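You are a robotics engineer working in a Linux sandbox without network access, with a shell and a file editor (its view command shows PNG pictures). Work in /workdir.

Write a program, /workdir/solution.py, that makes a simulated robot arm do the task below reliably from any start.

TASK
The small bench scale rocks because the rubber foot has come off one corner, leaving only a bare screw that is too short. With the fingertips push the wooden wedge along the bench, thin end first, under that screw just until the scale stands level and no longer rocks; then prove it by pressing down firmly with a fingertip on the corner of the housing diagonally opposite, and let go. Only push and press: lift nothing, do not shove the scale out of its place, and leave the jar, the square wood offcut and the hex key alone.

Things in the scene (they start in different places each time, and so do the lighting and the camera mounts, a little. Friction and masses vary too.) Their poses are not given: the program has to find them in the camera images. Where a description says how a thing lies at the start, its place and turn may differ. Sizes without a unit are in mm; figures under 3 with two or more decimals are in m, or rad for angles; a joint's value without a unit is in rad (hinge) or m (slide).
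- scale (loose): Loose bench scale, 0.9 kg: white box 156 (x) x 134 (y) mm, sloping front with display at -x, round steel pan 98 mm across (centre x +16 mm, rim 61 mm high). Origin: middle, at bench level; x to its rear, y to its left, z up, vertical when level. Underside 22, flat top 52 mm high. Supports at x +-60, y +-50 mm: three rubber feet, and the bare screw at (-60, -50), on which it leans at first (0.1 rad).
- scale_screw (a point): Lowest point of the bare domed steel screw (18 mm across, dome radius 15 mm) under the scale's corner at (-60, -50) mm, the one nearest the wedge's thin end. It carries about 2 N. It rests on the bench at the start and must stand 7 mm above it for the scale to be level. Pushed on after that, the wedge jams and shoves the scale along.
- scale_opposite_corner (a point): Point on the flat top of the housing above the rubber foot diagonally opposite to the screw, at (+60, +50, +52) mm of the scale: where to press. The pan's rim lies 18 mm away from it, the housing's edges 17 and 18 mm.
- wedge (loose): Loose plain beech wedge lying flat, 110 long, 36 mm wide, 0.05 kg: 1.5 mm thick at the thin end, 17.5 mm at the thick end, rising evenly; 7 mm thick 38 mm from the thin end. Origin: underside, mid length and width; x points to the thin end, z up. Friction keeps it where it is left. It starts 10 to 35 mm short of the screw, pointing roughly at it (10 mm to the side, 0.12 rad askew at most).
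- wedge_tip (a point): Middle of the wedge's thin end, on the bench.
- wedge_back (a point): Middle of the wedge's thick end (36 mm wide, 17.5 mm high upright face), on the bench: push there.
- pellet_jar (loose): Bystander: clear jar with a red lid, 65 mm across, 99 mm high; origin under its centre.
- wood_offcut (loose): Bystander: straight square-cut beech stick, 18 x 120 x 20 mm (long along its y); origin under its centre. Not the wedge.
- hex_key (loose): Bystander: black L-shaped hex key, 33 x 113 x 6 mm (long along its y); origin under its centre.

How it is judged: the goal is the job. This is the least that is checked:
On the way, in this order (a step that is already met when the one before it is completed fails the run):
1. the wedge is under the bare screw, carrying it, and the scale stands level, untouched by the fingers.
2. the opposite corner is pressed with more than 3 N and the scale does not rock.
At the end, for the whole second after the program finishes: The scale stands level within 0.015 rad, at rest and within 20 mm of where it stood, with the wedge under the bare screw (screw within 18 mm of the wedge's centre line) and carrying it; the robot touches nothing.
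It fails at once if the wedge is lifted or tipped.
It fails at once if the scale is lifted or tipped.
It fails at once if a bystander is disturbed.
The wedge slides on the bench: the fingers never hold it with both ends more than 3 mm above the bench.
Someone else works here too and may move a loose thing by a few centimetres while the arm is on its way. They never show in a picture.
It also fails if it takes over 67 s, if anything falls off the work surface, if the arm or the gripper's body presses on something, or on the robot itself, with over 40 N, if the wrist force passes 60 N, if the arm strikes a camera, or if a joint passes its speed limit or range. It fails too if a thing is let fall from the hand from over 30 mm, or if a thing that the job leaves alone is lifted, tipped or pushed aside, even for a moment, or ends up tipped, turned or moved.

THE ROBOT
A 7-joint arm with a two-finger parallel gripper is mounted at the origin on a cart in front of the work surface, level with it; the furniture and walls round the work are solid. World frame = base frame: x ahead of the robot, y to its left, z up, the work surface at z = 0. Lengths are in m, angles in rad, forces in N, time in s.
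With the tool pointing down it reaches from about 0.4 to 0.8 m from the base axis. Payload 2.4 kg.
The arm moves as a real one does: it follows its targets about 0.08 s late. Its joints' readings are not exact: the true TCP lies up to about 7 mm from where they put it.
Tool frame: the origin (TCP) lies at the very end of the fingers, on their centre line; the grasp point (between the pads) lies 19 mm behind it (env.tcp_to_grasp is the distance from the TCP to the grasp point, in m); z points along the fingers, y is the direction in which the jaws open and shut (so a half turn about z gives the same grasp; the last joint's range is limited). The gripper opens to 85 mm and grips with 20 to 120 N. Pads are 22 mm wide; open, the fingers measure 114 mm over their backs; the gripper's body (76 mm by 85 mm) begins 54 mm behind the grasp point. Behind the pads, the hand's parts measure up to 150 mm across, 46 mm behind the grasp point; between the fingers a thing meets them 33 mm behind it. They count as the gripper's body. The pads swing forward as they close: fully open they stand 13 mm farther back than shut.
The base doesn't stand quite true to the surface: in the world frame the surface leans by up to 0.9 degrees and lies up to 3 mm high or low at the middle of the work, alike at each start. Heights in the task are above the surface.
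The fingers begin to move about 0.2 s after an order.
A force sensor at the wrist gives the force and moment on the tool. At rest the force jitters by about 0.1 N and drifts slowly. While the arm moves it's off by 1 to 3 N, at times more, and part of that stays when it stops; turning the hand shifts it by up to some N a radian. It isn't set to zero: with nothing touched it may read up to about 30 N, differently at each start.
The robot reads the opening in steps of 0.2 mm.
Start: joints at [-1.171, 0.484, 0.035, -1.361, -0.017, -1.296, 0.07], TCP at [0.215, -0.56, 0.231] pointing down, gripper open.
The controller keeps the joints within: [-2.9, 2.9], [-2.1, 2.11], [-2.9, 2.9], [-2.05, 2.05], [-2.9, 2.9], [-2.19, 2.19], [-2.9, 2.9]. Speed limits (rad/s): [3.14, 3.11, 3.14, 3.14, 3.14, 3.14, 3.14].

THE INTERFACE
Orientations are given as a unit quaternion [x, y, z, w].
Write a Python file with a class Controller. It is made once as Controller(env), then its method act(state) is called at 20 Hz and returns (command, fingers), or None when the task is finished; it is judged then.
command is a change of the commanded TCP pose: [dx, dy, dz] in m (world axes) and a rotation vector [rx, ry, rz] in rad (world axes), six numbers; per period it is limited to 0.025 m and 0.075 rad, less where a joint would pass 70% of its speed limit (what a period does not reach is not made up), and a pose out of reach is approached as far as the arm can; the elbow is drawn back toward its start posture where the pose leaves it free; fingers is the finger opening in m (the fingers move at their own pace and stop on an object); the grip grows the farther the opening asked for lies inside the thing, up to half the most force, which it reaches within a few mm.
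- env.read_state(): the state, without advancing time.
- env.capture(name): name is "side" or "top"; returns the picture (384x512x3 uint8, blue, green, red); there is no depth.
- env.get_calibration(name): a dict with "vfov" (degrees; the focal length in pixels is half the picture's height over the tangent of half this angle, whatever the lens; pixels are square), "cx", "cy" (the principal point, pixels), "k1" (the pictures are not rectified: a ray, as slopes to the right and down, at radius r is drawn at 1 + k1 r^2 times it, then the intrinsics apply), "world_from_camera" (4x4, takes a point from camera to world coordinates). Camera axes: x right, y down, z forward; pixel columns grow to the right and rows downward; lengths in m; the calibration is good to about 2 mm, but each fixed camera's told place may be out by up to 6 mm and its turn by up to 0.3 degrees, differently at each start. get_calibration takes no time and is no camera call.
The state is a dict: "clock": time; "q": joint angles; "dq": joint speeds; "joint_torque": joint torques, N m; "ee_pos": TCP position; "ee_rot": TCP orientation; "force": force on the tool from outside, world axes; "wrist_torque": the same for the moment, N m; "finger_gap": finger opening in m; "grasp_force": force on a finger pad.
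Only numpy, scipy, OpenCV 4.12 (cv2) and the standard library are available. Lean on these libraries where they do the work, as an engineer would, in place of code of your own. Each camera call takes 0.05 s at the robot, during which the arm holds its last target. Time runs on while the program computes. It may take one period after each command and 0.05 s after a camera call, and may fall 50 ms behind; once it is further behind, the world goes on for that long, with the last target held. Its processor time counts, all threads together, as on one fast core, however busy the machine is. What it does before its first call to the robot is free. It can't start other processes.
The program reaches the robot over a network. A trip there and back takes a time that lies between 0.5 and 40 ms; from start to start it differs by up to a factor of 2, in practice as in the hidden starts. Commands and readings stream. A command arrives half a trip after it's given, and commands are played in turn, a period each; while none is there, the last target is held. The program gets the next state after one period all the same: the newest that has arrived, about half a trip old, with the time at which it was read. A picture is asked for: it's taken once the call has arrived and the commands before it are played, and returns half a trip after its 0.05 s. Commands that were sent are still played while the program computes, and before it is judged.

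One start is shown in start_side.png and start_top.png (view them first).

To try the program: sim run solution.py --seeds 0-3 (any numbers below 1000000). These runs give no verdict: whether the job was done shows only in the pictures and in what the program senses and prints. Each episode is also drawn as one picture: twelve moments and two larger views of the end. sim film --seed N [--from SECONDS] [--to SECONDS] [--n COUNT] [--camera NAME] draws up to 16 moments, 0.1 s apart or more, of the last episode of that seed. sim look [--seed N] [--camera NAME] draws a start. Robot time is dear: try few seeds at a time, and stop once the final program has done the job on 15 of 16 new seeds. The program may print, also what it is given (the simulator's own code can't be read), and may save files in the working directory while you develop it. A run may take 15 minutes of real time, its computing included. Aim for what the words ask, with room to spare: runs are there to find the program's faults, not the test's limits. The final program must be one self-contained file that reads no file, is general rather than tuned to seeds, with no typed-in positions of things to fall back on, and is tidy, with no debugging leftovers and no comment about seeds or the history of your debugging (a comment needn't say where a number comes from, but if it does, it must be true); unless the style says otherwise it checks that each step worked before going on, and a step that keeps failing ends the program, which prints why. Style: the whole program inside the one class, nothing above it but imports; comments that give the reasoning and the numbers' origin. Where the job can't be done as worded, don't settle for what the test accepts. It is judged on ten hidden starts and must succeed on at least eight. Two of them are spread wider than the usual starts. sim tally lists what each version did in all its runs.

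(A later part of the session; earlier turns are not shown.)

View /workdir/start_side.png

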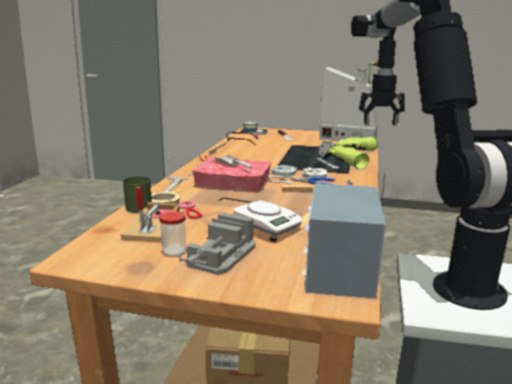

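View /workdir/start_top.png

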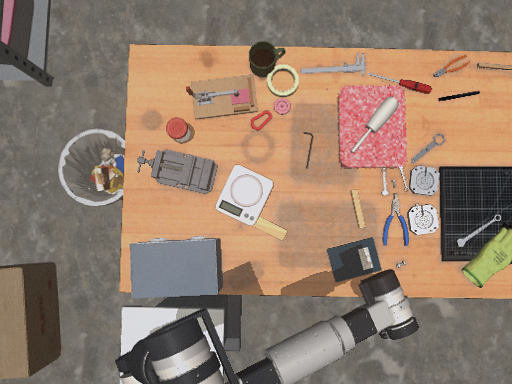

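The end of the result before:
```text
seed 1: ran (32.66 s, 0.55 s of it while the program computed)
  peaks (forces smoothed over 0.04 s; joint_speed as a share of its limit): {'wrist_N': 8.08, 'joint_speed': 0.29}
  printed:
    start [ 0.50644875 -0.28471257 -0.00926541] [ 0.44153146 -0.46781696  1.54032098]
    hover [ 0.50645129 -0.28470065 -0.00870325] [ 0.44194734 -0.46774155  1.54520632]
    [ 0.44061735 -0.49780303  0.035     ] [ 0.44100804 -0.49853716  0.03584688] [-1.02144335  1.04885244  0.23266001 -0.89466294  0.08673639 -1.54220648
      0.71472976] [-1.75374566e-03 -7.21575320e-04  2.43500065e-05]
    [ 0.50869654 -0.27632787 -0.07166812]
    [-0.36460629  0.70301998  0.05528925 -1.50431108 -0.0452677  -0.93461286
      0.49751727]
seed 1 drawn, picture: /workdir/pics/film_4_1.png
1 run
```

```bash
cd /workdir; python3 -c "import matplotlib" ; cat > a1.py <<'E'
import pickle,numpy as np,cv2
D=pickle.load(open('d/p1.pkl','rb'))
np.set_printoptions(precision=2,suppress=True,linewidth=200)
L=D['log']
for tag in('touch','push','press'):
    R=[r for r in L if r[0]==tag]; s0=R[0][1]; print(tag)
    for i,(t,s,p) in enumerate(R):
        if (tag=='push' and i%3==0) or (tag!='push' and (i%4==0 or i>len(R)-24)): print('%.2f'%s['clock'],p*1e3,(s['ee_pos']-p)*1e3,s['force']-s0['force'],(s['wrist_torque']-s0['wrist_torque'])*10,round(s['grasp_force'],2),s['finger_gap'])
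P=D['pics'];print([p[0] for p in P])
T=[cv2.resize(p[2][140:260,230:390],None,fx=3,fy=3,interpolation=cv2.INTER_CUBIC) for p in P]
S=[cv2.resize(p[3][150:240,220:340],None,fx=4,fy=4,interpolation=cv2.INTER_CUBIC) for p in P]
for n,I in(('z',T),('z2',S)):
    I+=[I[0]*0]*(-len(I)%4);cv2.imwrite(n+'.png',np.vstack([np.hstack(I[i:i+4]) for i in range(0,len(I),4)]))
E
python3 a1.py
```

View /workdir/z.png

View /workdir/z2.png

```text
touch
3.42 [ 440.62 -497.8    19.6 ] [-0.05 -0.1  -0.08] [0. 0. 0.] [0. 0. 0.] 0.0 0.011907
3.62 [ 440.62 -497.8    18.  ] [ 0.05 -0.26  1.04] [ 0.02 -0.1  -0.43] [ 0.1  -0.    0.06] 0.0 0.011907
3.82 [ 440.62 -497.8    16.4 ] [ 0.25 -0.57  2.04] [ 0.25 -0.22 -0.58] [0.08 0.01 0.03] 0.0 0.011907
4.02 [ 440.62 -497.8    14.8 ] [ 0.32 -0.7   2.34] [-0.42 -0.17 -0.41] [0.13 0.07 0.  ] 0.0 0.011907
4.22 [ 440.62 -497.8    13.2 ] [ 0.15 -0.43  1.59] [-0.28 -0.6  -0.3 ] [0.07 0.02 0.04] 0.0 0.011907
4.42 [ 440.62 -497.8    11.6 ] [ 0.12 -0.37  1.4 ] [-0.15 -0.45 -0.06] [ 0.06  0.11 -0.  ] 0.0 0.011907
4.62 [ 440.62 -497.8    10.  ] [ 0.11 -0.36  1.37] [-0.2  -0.45 -0.26] [0.08 0.03 0.  ] 0.0 0.011907
4.82 [ 440.62 -497.8     8.4 ] [ 0.12 -0.35  1.35] [-0.16 -0.02 -0.33] [-0.01  0.03  0.02] 0.0 0.011907
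5.02 [ 440.62 -497.8     6.8 ] [ 0.11 -0.35  1.35] [-0.31 -0.57  0.  ] [ 0.03 -0.03  0.03] 0.0 0.011907
5.22 [ 440.62 -497.8     5.2 ] [ 0.1  -0.36  1.35] [-0.2  -0.14  0.05] [0.04 0.1  0.07] 0.0 0.011907
5.32 [ 440.62 -497.8     4.4 ] [ 0.12 -0.36  1.36] [-0.26 -0.35  0.33] [ 0.04 -0.02  0.06] 0.0 0.011907
5.37 [ 440.62 -497.8     4.  ] [ 0.11 -0.35  1.34] [-0.17 -0.25  0.13] [ 0.01  0.   -0.03] 0.0 0.011907
5.42 [ 440.62 -497.8     3.6 ] [ 0.1  -0.36  1.35] [-0.06 -0.36 -0.25] [0.04 0.08 0.  ] 0.0 0.011907
5.47 [ 440.62 -497.8     3.2 ] [ 0.11 -0.35  1.35] [-0.41 -0.26  0.02] [0.05 0.04 0.04] 0.0 0.011907
5.52 [ 440.62 -497.8     2.8 ] [ 0.1  -0.35  1.35] [-0.16 -0.54  0.24] [ 0.03 -0.03  0.06] 0.0 0.011907
5.57 [ 440.62 -497.8     2.4 ] [ 0.11 -0.35  1.35] [ 0.19 -0.09  0.3 ] [0.06 0.05 0.01] 0.0 0.011907
5.62 [ 440.62 -497.8     2.  ] [ 0.12 -0.35  1.35] [-0.39 -0.19 -0.09] [ 0.03  0.06 -0.  ] 0.0 0.011907
5.67 [ 440.62 -497.8     1.6 ] [ 0.11 -0.36  1.36] [-0.52 -0.54 -0.07] [-0.02  0.07 -0.03] 0.0 0.011907
5.72 [ 440.62 -497.8     1.2 ] [ 0.11 -0.34  1.34] [-0.48 -0.29 -0.32] [0.01 0.07 0.  ] 0.0 0.011907
5.77 [ 440.62 -497.8     0.8 ] [ 0.11 -0.35  1.35] [-0.57 -0.23 -0.18] [0.01 0.02 0.02] 0.0 0.011907
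5.82 [ 440.62 -497.8     0.4 ] [ 0.11 -0.35  1.34] [-0.38 -0.41 -0.32] [0.   0.08 0.03] 0.0 0.011907
5.87 [ 440.62 -497.8     0.  ] [ 0.1  -0.35  1.35] [ 0.05 -0.34 -0.05] [0.01 0.02 0.06] 0.0 0.011907
5.92 [ 440.62 -497.8    -0.4 ] [ 0.1  -0.36  1.35] [-0.52 -0.52 -0.33] [-0.01  0.07  0.01] 0.0 0.011907
5.97 [ 440.62 -497.8    -0.8 ] [ 0.11 -0.35  1.35] [-0.83 -0.22 -0.22] [-0.05  0.09 -0.05] 0.0 0.011907
6.02 [ 440.62 -497.8    -1.2 ] [ 0.11 -0.35  1.35] [-0.39 -0.11 -0.28] [-0.07  0.04 -0.  ] 0.0 0.011907
6.07 [ 440.62 -497.8    -1.6 ] [ 0.1  -0.34  1.41] [-0.29 -0.58  2.04] [ 1.35  0.12 -0.  ] 1.14 0.011907
6.12 [ 440.62 -497.8    -2.  ] [ 0.1  -0.33  1.7 ] [-0.31 -0.56  4.57] [2.99 0.13 0.02] 2.37 0.011907
6.17 [ 440.62 -497.8    -2.  ] [ 0.1  -0.34  1.64] [-0.67 -0.56  5.97] [4.66 0.57 0.16] 3.1 0.011907
6.22 [ 440.62 -497.8    -2.  ] [ 0.1  -0.34  1.59] [-0.73 -0.24  7.74] [5.91 0.76 0.27] 3.95 0.011907
6.27 [ 440.62 -497.8    -2.  ] [ 0.1  -0.35  1.58] [-1.01 -0.02  7.74] [6.3  0.97 0.38] 3.97 0.011907
6.32 [ 440.62 -497.8    -2.  ] [ 0.11 -0.36  1.58] [-1.09 -0.08  7.55] [6.6  1.16 0.4 ] 3.98 0.011907
6.37 [ 440.62 -497.8    -2.  ] [ 0.11 -0.36  1.58] [-1.25  0.02  7.65] [6.93 1.4  0.5 ] 3.97 0.011907
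6.42 [ 440.62 -497.8    -2.  ] [ 0.12 -0.37  1.59] [-1.2   0.35  7.77] [7.27 1.64 0.73] 3.97 0.011907
push
7.27 [ 440.63 -497.4     2.5 ] [ 0.13 -0.75  0.14] [0. 0. 0.] [0. 0. 0.] 0.0 0.011907
7.52 [ 440.67 -496.2     2.5 ] [-0.35 -1.22  0.37] [-0.42  0.08  0.18] [-0.01 -0.06 -0.06] 0.0 0.011907
7.67 [ 440.7 -495.     2.5] [-0.66 -1.53  0.4 ] [-0.13 -0.22 -0.04] [ 0.01 -0.12  0.03] 0.0 0.011907
7.82 [ 440.74 -493.8     2.5 ] [-0.52 -1.74  0.45] [-0.27  0.13  0.6 ] [-0.11 -0.11 -0.02] 0.0 0.011907
7.97 [ 440.78 -492.61    2.5 ] [-0.15 -1.56  0.44] [0.32 0.03 0.12] [-0.01 -0.07  0.03] 0.0 0.011907
8.12 [ 440.81 -491.41    2.5 ] [ 0.27 -1.23  0.42] [-0.18  0.1   0.34] [-0.02 -0.02 -0.02] 0.0 0.011907
8.27 [ 440.85 -490.21    2.5 ] [ 0.14 -1.3   0.38] [-0.28  0.12 -0.25] [ 0.02 -0.07 -0.02] 0.0 0.011907
8.42 [ 440.89 -489.01    2.5 ] [ 0.13 -1.29  0.38] [-0.12  0.06  0.32] [-0.07 -0.04  0.01] 0.0 0.011907
8.57 [ 440.92 -487.81    2.5 ] [ 0.11 -1.3   0.38] [-0.43  0.11 -0.11] [-0.07 -0.07  0.04] 0.0 0.011907
8.72 [ 440.92 -487.81    2.5 ] [ 0.11 -0.28  0.41] [-0.37  0.22 -0.16] [ 0.03 -0.01 -0.01] 0.0 0.011907
8.87 [ 440.92 -487.81    2.5 ] [ 0.14 -0.26  0.42] [-0.4   0.12  0.18] [-0.   -0.02 -0.01] 0.0 0.011907
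9.12 [ 440.96 -486.61    2.5 ] [ 0.13 -1.44  0.33] [-0.54  0.2   0.03] [-0.18 -0.03 -0.09] 0.0 0.011907
9.28 [ 441.   -485.41    2.5 ] [ 0.09 -1.33  0.25] [-0.26  0.39 -0.08] [-0.02 -0.11 -0.05] 0.0 0.011907
9.43 [ 441.03 -484.21    2.5 ] [ 0.03 -1.38  0.36] [-0.42  0.39 -0.15] [ 0.01 -0.04  0.02] 0.0 0.011907
9.57 [ 441.07 -483.01    2.5 ] [ 0.07 -1.36  0.38] [-0.11  0.37  0.33] [-0.03 -0.06 -0.02] 0.0 0.011907
9.72 [ 441.1  -481.81    2.5 ] [ 0.08 -1.34  0.36] [ 0.15 -0.09 -0.01] [-0.09 -0.02 -0.11] 0.0 0.011907
9.88 [ 441.14 -480.61    2.5 ] [ 0.08 -1.33  0.37] [-0.23  0.21  0.24] [-0.06 -0.09 -0.07] 0.0 0.011907
10.03 [ 441.18 -479.41    2.5 ] [ 0.08 -1.33  0.37] [-0.28  0.01 -0.15] [-0.05 -0.04 -0.08] 0.0 0.011907
10.18 [ 441.21 -478.21    2.5 ] [ 0.05 -1.37  0.37] [-0.15  0.08  0.24] [-0.23 -0.03  0.02] 0.05 0.011907
10.32 [ 441.23 -477.81    2.5 ] [ 0.09 -0.57  0.37] [ 0.06 -0.19  0.15] [-0.13 -0.05  0.07] 0.05 0.011907
10.47 [ 441.23 -477.81    2.5 ] [ 0.1  -0.28  0.41] [-0.17 -0.01 -0.19] [-0.14 -0.01  0.02] 0.02 0.011907
10.73 [ 441.25 -477.01    2.5 ] [ 0.09 -1.07  0.41] [-0.09 -0.01  0.05] [-0.13  0.06  0.04] 0.03 0.011907
10.88 [ 441.29 -475.81    2.5 ] [ 0.04 -1.5   0.25] [ 0.17 -0.22  0.17] [-0.22 -0.07  0.02] 0.07 0.011907
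11.03 [ 441.32 -474.61    2.5 ] [ 0.04 -1.36  0.32] [-0.07  0.11  0.07] [-0.22 -0.03  0.04] 0.04 0.011907
11.18 [ 441.36 -473.41    2.5 ] [ 0.1  -1.31  0.36] [-0.05  0.03 -0.13] [-0.23 -0.08 -0.01] 0.04 0.011907
11.33 [ 441.4  -472.21    2.5 ] [ 0.09 -1.33  0.36] [-0.18  0.19 -0.15] [-0.28 -0.05  0.03] 0.04 0.011907
11.48 [ 441.43 -471.02    2.5 ] [ 0.08 -1.33  0.36] [ 0.01 -0.16 -0.11] [-0.26  0.02  0.02] 0.04 0.011907
11.63 [ 441.47 -469.82    2.5 ] [ 0.08 -1.33  0.36] [-0.23 -0.05 -0.08] [-0.26 -0.04  0.02] 0.04 0.011907
11.78 [ 441.51 -468.62    2.5 ] [ 0.08 -1.34  0.37] [ 0.06 -0.13 -0.54] [-0.25 -0.07  0.08] 0.04 0.011907
11.93 [ 441.53 -467.82    2.5 ] [ 0.09 -0.94  0.37] [ 0.06 -0.3  -0.06] [-0.26 -0.06  0.02] 0.04 0.011907
12.08 [ 441.53 -467.82    2.5 ] [ 0.13 -0.25  0.43] [ 0.06 -0.38 -0.26] [-0.22 -0.01  0.04] 0.03 0.011907
12.23 [ 441.54 -467.42    2.5 ] [ 0.09 -0.68  0.43] [-0.22 -0.14 -0.13] [-0.08 -0.06  0.01] 0.01 0.011907
12.49 [ 441.58 -466.22    2.5 ] [ 0.09 -1.59  0.28] [-0.19 -0.2   0.5 ] [-0.31 -0.05  0.01] 0.07 0.011907
12.64 [ 441.62 -465.02    2.5 ] [ 0.05 -1.38  0.31] [-0.27  0.01  0.25] [-0.25 -0.05 -0.08] 0.05 0.011907
12.79 [ 441.65 -463.82    2.5 ] [ 0.08 -1.37  0.34] [-0.4  -0.13  0.07] [-0.8  -0.02 -0.08] 0.19 0.011907
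12.94 [ 441.69 -462.62    2.5 ] [-0.02 -1.8   0.37] [-0.05 -1.37  0.04] [-2.7   0.07 -0.05] 0.77 0.011907
13.09 [ 441.73 -461.42    2.5 ] [-0.13 -2.07  0.44] [-0.11 -1.79 -0.09] [-3.86  0.16 -0.03] 1.15 0.011907
13.24 [ 441.76 -460.22    2.5 ] [ 0.03 -1.33  0.37] [-0.02 -1.3   0.09] [-2.36  0.08 -0.14] 0.68 0.011907
13.39 [ 441.8  -459.02    2.5 ] [ 0.11 -1.27  0.34] [-0.2  -1.05 -0.15] [-2.42  0.06 -0.1 ] 0.69 0.011907
13.54 [ 441.84 -457.82    2.5 ] [ 0.11 -1.29  0.35] [-0.14 -1.14  0.07] [-2.4   0.12 -0.04] 0.68 0.011907
13.69 [ 441.84 -457.82    2.5 ] [ 0.11 -0.25  0.39] [-0.01 -1.1  -0.16] [-2.28  0.07 -0.06] 0.67 0.011907
13.84 [ 441.84 -457.82    2.5 ] [ 0.11 -0.23  0.4 ] [-0.12 -1.08 -0.51] [-2.18  0.01 -0.01] 0.6 0.011907
14.09 [ 441.87 -456.62    2.5 ] [ 0.1  -1.42  0.33] [-0.26 -1.26  0.07] [-2.39  0.03 -0.09] 0.68 0.011907
14.24 [ 441.91 -455.42    2.5 ] [ 0.05 -1.48  0.31] [-0.13 -0.96  0.26] [-2.26 -0.02 -0.08] 0.68 0.011907
14.39 [ 441.95 -454.22    2.5 ] [ 0.08 -1.33  0.35] [-0.19 -1.2  -0.19] [-2.37  0.08 -0.09] 0.66 0.011907
14.54 [ 441.98 -453.02    2.5 ] [ 0.11 -1.32  0.35] [-0.21 -0.94 -0.12] [-2.37  0.1  -0.15] 0.66 0.011907
14.69 [ 442.02 -451.82    2.5 ] [ 0.08 -1.32  0.34] [-0.14 -1.33 -0.49] [-2.42  0.06 -0.05] 0.65 0.011907
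14.84 [ 442.06 -450.62    2.5 ] [ 0.07 -1.33  0.36] [-0.1  -1.06  0.02] [-2.42  0.08 -0.05] 0.65 0.011907
14.99 [ 442.09 -449.43    2.5 ] [ 0.07 -1.33  0.35] [-0.2  -1.   -0.12] [-2.35  0.06 -0.05] 0.64 0.011907
15.14 [ 442.13 -448.23    2.5 ] [ 0.07 -1.34  0.34] [-0.22 -1.44 -0.17] [-2.41  0.09 -0.03] 0.63 0.011907
15.29 [ 442.14 -447.83    2.5 ] [ 0.1  -0.54  0.36] [-0.25 -1.15 -0.51] [-2.33  0.1  -0.11] 0.63 0.011907
15.44 [ 442.14 -447.83    2.5 ] [ 0.11 -0.24  0.4 ] [-0.03 -1.19 -0.19] [-2.21 -0.01 -0.07] 0.56 0.011907
15.70 [ 442.17 -447.03    2.5 ] [ 0.07 -1.04  0.41] [-0.09 -1.32 -0.69] [-2.1   0.04 -0.08] 0.51 0.011907
15.85 [ 442.2  -445.83    2.5 ] [ 0.06 -1.56  0.3 ] [-0.26 -1.18  0.07] [-2.33  0.02 -0.05] 0.66 0.011907
16.00 [ 442.24 -444.63    2.5 ] [ 0.07 -1.35  0.33] [-0.31 -1.55 -0.4 ] [-2.4   0.07 -0.11] 0.62 0.011907
16.15 [ 442.27 -443.43    2.5 ] [ 0.1  -1.31  0.35] [-0.14 -1.16 -0.36] [-2.39  0.13 -0.05] 0.62 0.011907
16.30 [ 442.31 -442.23    2.5 ] [ 0.08 -1.32  0.35] [-0.34 -0.87 -0.46] [-2.41  0.11 -0.13] 0.61 0.011907
16.45 [ 442.35 -441.03    2.5 ] [ 0.08 -1.33  0.35] [-0.13 -1.16 -0.49] [-2.48  0.05 -0.13] 0.61 0.011907
16.60 [ 442.38 -439.83    2.5 ] [ 0.09 -1.32  0.36] [-0.3  -1.11 -0.61] [-2.45  0.1  -0.05] 0.6 0.011907
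16.75 [ 442.42 -438.63    2.5 ] [ 0.07 -1.33  0.36] [-0.61 -0.97 -0.06] [-2.49  0.11 -0.11] 0.6 0.011907
16.90 [ 442.45 -437.83    2.5 ] [ 0.08 -0.92  0.35] [-0.01 -1.13 -0.6 ] [-2.47  0.15 -0.09] 0.59 0.011907
17.05 [ 442.45 -437.83    2.5 ] [ 0.11 -0.24  0.4 ] [-0.31 -1.13 -0.43] [-2.45  0.14 -0.12] 0.55 0.011907
17.20 [ 442.46 -437.43    2.5 ] [ 0.09 -0.64  0.4 ] [-0.14 -1.08 -0.63] [-2.21 -0.02 -0.13] 0.49 0.011907
17.46 [ 442.49 -436.23    2.5 ] [ 0.1  -1.59  0.29] [-0.17 -1.39  0.22] [-2.25  0.12 -0.08] 0.65 0.011907
17.61 [ 442.53 -435.03    2.5 ] [ 0.05 -1.4   0.33] [-0.66 -0.94 -0.35] [-2.37  0.08 -0.04] 0.59 0.011907
17.76 [ 442.57 -433.83    2.5 ] [ 0.1  -1.32  0.35] [-0.18 -0.83 -0.62] [-2.49  0.13 -0.13] 0.58 0.011907
17.91 [ 442.6  -432.63    2.5 ] [ 0.09 -1.32  0.35] [-0.   -0.87 -0.54] [-2.49  0.1  -0.1 ] 0.58 0.011907
18.06 [ 442.64 -431.43    2.5 ] [ 0.08 -1.33  0.35] [ 0.07 -0.75 -0.57] [-2.45  0.04 -0.1 ] 0.57 0.011907
18.21 [ 442.68 -430.23    2.5 ] [ 0.08 -1.33  0.36] [-0.24 -0.97 -0.82] [-2.54  0.13 -0.06] 0.57 0.011907
18.36 [ 442.71 -429.03    2.5 ] [ 0.08 -1.33  0.36] [-0.21 -1.07 -0.67] [-2.6   0.1  -0.08] 0.57 0.011907
18.51 [ 442.75 -427.84    2.5 ] [ 0.07 -1.32  0.35] [-0.46 -1.2  -0.6 ] [-2.58  0.08 -0.07] 0.56 0.011907
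18.66 [ 442.75 -427.84    2.5 ] [ 0.09 -0.28  0.38] [-0.14 -1.03 -0.75] [-2.5   0.13 -0.09] 0.55 0.011907
18.81 [ 442.75 -427.84    2.5 ] [ 0.1  -0.24  0.4 ] [ 0.02 -0.99 -0.91] [-2.39  0.05 -0.07] 0.49 0.011907
19.07 [ 442.79 -426.64    2.5 ] [ 0.11 -1.42  0.35] [-0.12 -1.33 -0.66] [-2.6   0.13 -0.06] 0.57 0.011907
19.22 [ 442.82 -425.44    2.5 ] [ 0.06 -1.48  0.32] [-0.04 -1.43 -0.45] [-2.52  0.12 -0.08] 0.58 0.011907
19.37 [ 442.86 -424.24    2.5 ] [ 0.09 -1.33  0.36] [-0.01 -1.46 -0.82] [-2.56  0.05 -0.  ] 0.57 0.011907
19.52 [ 442.9  -423.04    2.5 ] [ 0.09 -1.33  0.35] [-0.1  -1.27 -0.77] [-2.65  0.16 -0.08] 0.56 0.011907
19.67 [ 442.93 -421.84    2.5 ] [ 0.09 -1.33  0.36] [-0.52 -1.2  -0.79] [-2.63  0.14 -0.12] 0.57 0.011907
19.82 [ 442.97 -420.64    2.5 ] [ 0.07 -1.34  0.35] [-0.15 -1.27 -0.9 ] [-2.66  0.09 -0.06] 0.57 0.011907
19.97 [ 443.01 -419.44    2.5 ] [ 0.07 -1.35  0.36] [-0.08 -0.88 -0.89] [-2.75  0.07 -0.12] 0.58 0.011907
20.12 [ 443.04 -418.24    2.5 ] [ 0.06 -1.36  0.36] [-0.48 -0.93 -0.99] [-2.8   0.12 -0.08] 0.6 0.011907
20.27 [ 443.05 -417.84    2.5 ] [ 0.08 -0.59  0.36] [-0.04 -0.87 -1.3 ] [-3.    0.16 -0.1 ] 0.63 0.011907
20.42 [ 443.05 -417.84    2.5 ] [ 0.09 -0.3   0.39] [-0.01 -1.   -1.38] [-2.99  0.13 -0.09] 0.6 0.011907
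20.67 [ 443.08 -417.04    2.5 ] [ 0.05 -1.09  0.39] [-0.14 -1.13 -1.55] [-3.03  0.05 -0.1 ] 0.6 0.011907
20.82 [ 443.12 -415.84    2.5 ] [ 0.07 -1.62  0.31] [-0.31 -2.07 -0.84] [-3.77  0.17 -0.07] 0.94 0.011907
20.97 [ 443.15 -414.64    2.5 ] [-0.05 -1.85  0.36] [-0.21 -2.46 -1.41] [-5.3   0.37 -0.04] 1.23 0.011907
21.12 [ 443.19 -413.44    2.5 ] [-0.07 -1.58  0.35] [-0.43 -2.51 -1.29] [-5.19  0.56  0.19] 1.24 0.011907
21.27 [ 443.23 -412.24    2.5 ] [-0.03 -1.45  0.35] [-0.15 -2.43 -1.47] [-5.14  0.8   0.33] 1.24 0.011907
21.42 [ 443.26 -411.04    2.5 ] [-0.   -1.39  0.36] [-0.51 -2.28 -0.78] [-5.06  0.88  0.42] 1.24 0.011907
21.57 [ 443.3  -409.84    2.5 ] [ 0.02 -1.37  0.38] [-0.86 -2.64 -0.93] [-5.06  0.93  0.56] 1.23 0.011907
21.72 [ 443.34 -408.64    2.5 ] [ 0.04 -1.34  0.38] [-0.78 -2.47 -0.78] [-4.9   0.91  0.61] 1.22 0.011907
21.87 [ 443.36 -407.84    2.5 ] [ 0.07 -0.93  0.38] [-0.9  -2.64 -0.52] [-4.93  0.96  0.67] 1.21 0.011907
22.02 [ 443.36 -407.84    2.5 ] [ 0.11 -0.2   0.4 ] [-0.97 -2.12 -1.28] [-4.73  1.04  0.7 ] 1.15 0.011907
22.17 [ 443.37 -407.45    2.5 ] [ 0.08 -0.62  0.39] [-0.6  -2.07 -0.98] [-4.56  0.84  0.58] 1.07 0.011907
22.43 [ 443.41 -406.25    2.5 ] [ 0.08 -1.64  0.33] [-0.77 -2.68 -0.68] [-4.74  0.99  0.68] 1.31 0.011907
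22.57 [ 443.45 -405.05    2.5 ] [ 0.06 -1.44  0.36] [-0.77 -1.79 -0.47] [-4.7  1.   0.6] 1.21 0.011907
22.73 [ 443.46 -404.65    2.5 ] [ 0.11 -0.53  0.36] [-0.45 -2.27 -0.78] [-4.55  0.94  0.6 ] 1.17 0.011907
22.88 [ 443.46 -404.65    2.5 ] [ 0.15 -0.19  0.39] [-0.55 -1.85 -0.68] [-4.46  0.85  0.65] 1.08 0.011907
23.02 [ 443.46 -404.65    2.5 ] [ 0.13 -0.21  0.39] [-0.64 -1.94 -0.68] [-4.25  0.6   0.47] 1.02 0.011907
press
26.39 [ 572.12 -230.75   71.6 ] [-0.2  -0.3   0.68] [0. 0. 0.] [0. 0. 0.] 0.0 0.0
26.69 [ 572.12 -230.75   70.  ] [ 0.22 -0.31  1.81] [-0.36 -0.03  0.59] [-0.04  0.02 -0.06] 0.0 0.0
26.89 [ 572.12 -230.75   68.4 ] [ 0.07 -0.38  1.38] [-0.24  0.09  0.39] [-0.15 -0.02 -0.03] 0.0 0.0
27.09 [ 572.12 -230.75   66.8 ] [ 0.1  -0.33  1.35] [-0.02  0.21  0.19] [-0.1  -0.08  0.02] 0.0 0.0
27.29 [ 572.12 -230.75   65.2 ] [ 0.11 -0.35  1.35] [0.21 0.21 0.05] [-0.08 -0.03  0.01] 0.0 0.0
27.49 [ 572.12 -230.75   63.6 ] [ 0.1  -0.36  1.35] [-0.17  0.16  0.1 ] [-0.14 -0.06 -0.04] 0.0 0.0
27.69 [ 572.12 -230.75   62.  ] [ 0.11 -0.34  1.35] [0.09 0.15 0.43] [-0.14  0.    0.03] 0.0 0.0
27.89 [ 572.12 -230.75   60.4 ] [ 0.11 -0.35  1.35] [0.08 0.33 0.34] [-0.11 -0.02 -0.03] 0.0 0.0
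28.09 [ 572.12 -230.75   58.8 ] [ 0.12 -0.35  1.36] [0.26 0.25 0.47] [-0.15 -0.04 -0.01] 0.0 0.0
28.29 [ 572.12 -230.75   57.2 ] [ 0.1  -0.35  1.35] [ 0.5  -0.24  0.41] [-0.02 -0.09 -0.  ] 0.0 0.0
28.49 [ 572.12 -230.75   55.6 ] [ 0.1  -0.35  1.35] [ 0.42 -0.17  0.52] [-0.12 -0.1  -0.03] 0.0 0.0
28.69 [ 572.12 -230.75   54.  ] [ 0.11 -0.34  1.35] [ 0.05 -0.09  0.18] [-0.1   0.01 -0.06] 0.0 0.0
28.89 [ 572.12 -230.75   52.4 ] [ 0.1  -0.34  1.35] [0.2  0.14 0.44] [-0.05 -0.02  0.01] 0.0 0.0
29.09 [ 572.12 -230.75   50.8 ] [ 0.1  -0.34  1.34] [0.36 0.16 0.09] [-0.08  0.03 -0.01] 0.0 0.0
29.29 [ 572.12 -230.75   49.2 ] [ 0.1  -0.36  1.35] [-0.12 -0.01  0.2 ] [-0.14 -0.04 -0.04] 0.0 0.0
29.49 [ 572.12 -230.75   47.6 ] [ 0.1  -0.35  1.35] [0.11 0.11 0.17] [-0.08  0.01 -0.04] 0.0 0.0
29.59 [ 572.12 -230.75   46.8 ] [ 0.1  -0.35  1.35] [0.55 0.05 0.38] [-0.11 -0.07  0.02] 0.0 0.0
29.64 [ 572.12 -230.75   46.4 ] [ 0.11 -0.35  1.35] [0.21 0.22 0.2 ] [-0.15 -0.04 -0.02] 0.0 0.0
29.69 [ 572.12 -230.75   46.  ] [ 0.1  -0.35  1.35] [0.27 0.28 0.1 ] [-0.12 -0.08 -0.12] 0.0 0.0
29.74 [ 572.12 -230.75   45.6 ] [ 0.11 -0.34  1.34] [0.   0.21 0.27] [-0.14 -0.03 -0.07] 0.0 0.0
29.79 [ 572.12 -230.75   45.2 ] [ 0.1  -0.34  1.35] [0.   0.21 0.23] [-0.12 -0.05 -0.04] 0.0 0.0
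29.84 [ 572.12 -230.75   44.8 ] [ 0.1  -0.35  1.34] [ 0.11 -0.2   0.32] [-0.11 -0.01 -0.03] 0.0 0.0
29.89 [ 572.12 -230.75   44.4 ] [ 0.11 -0.35  1.35] [ 0.31 -0.03  0.49] [-0.1  -0.07 -0.04] 0.0 0.0
29.94 [ 572.12 -230.75   44.  ] [ 0.11 -0.35  1.37] [-0.07  0.37  2.58] [ 0.14  0.52 -0.06] 1.26 0.0
29.99 [ 572.12 -230.75   44.  ] [ 0.14 -0.37  1.29] [-1.49  1.43  6.8 ] [ 2.19  3.27 -0.09] 3.28 -0.0
30.04 [ 572.12 -230.75   44.  ] [ 0.14 -0.38  1.26] [-1.89  1.68  8.23] [ 2.8   4.51 -0.11] 3.96 -0.0
30.09 [ 572.12 -230.75   44.  ] [ 0.14 -0.38  1.26] [-2.19  1.65  8.02] [ 2.74  4.47 -0.12] 3.84 0.0
30.14 [ 572.12 -230.75   44.  ] [ 0.13 -0.38  1.27] [-2.06  1.41  7.4 ] [ 2.53  4.05 -0.08] 3.56 0.0
30.19 [ 572.12 -230.75   44.  ] [ 0.13 -0.38  1.27] [-1.95  1.25  7.27] [ 2.38  3.88 -0.08] 3.48 -0.0
30.24 [ 572.12 -230.75   44.  ] [ 0.14 -0.37  1.28] [-1.9   1.71  7.09] [ 2.41  4.   -0.09] 3.48 0.0
30.29 [ 572.12 -230.75   44.  ] [ 0.15 -0.37  1.28] [-1.85  1.09  7.5 ] [ 2.49  4.05 -0.06] 3.51 0.0
30.34 [ 572.12 -230.75   44.  ] [ 0.14 -0.37  1.27] [-2.07  1.74  7.25] [ 2.51  4.15 -0.05] 3.52 0.0
30.39 [ 572.12 -230.75   44.  ] [ 0.13 -0.37  1.27] [-2.2   1.45  7.29] [ 2.54  4.22 -0.06] 3.54 0.0
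30.44 [ 572.12 -230.75   44.  ] [ 0.14 -0.39  1.28] [-1.94  1.49  7.53] [ 2.58  4.31 -0.09] 3.56 0.0
30.49 [ 572.12 -230.75   44.  ] [ 0.14 -0.38  1.28] [-2.07  1.42  7.  ] [ 2.64  4.38 -0.08] 3.58 0.0
30.54 [ 572.12 -230.75   44.  ] [ 0.15 -0.38  1.29] [-2.03  1.48  7.55] [ 2.71  4.46 -0.13] 3.59 0.0
30.59 [ 572.12 -230.75   44.  ] [ 0.15 -0.37  1.27] [-2.33  1.44  7.45] [ 2.77  4.6  -0.1 ] 3.61 0.0
30.64 [ 572.12 -230.75   44.  ] [ 0.15 -0.38  1.28] [-2.33  1.47  7.64] [ 2.76  4.69 -0.12] 3.63 0.0
30.69 [ 572.12 -230.75   44.  ] [ 0.14 -0.38  1.28] [-2.23  1.64  7.59] [ 2.78  4.73 -0.12] 3.65 0.0
['start', 'hover', 'low', 'push', 'push', 'push', 'push', 'push', 'push', 'push', 'push', 'push', 'end', 'back', 'above', 'pressed', 'off']
Traceback (most recent call last):
  File "<string>", line 1, in <module>
    import matplotlib
ModuleNotFoundError: No module named 'matplotlib'
```

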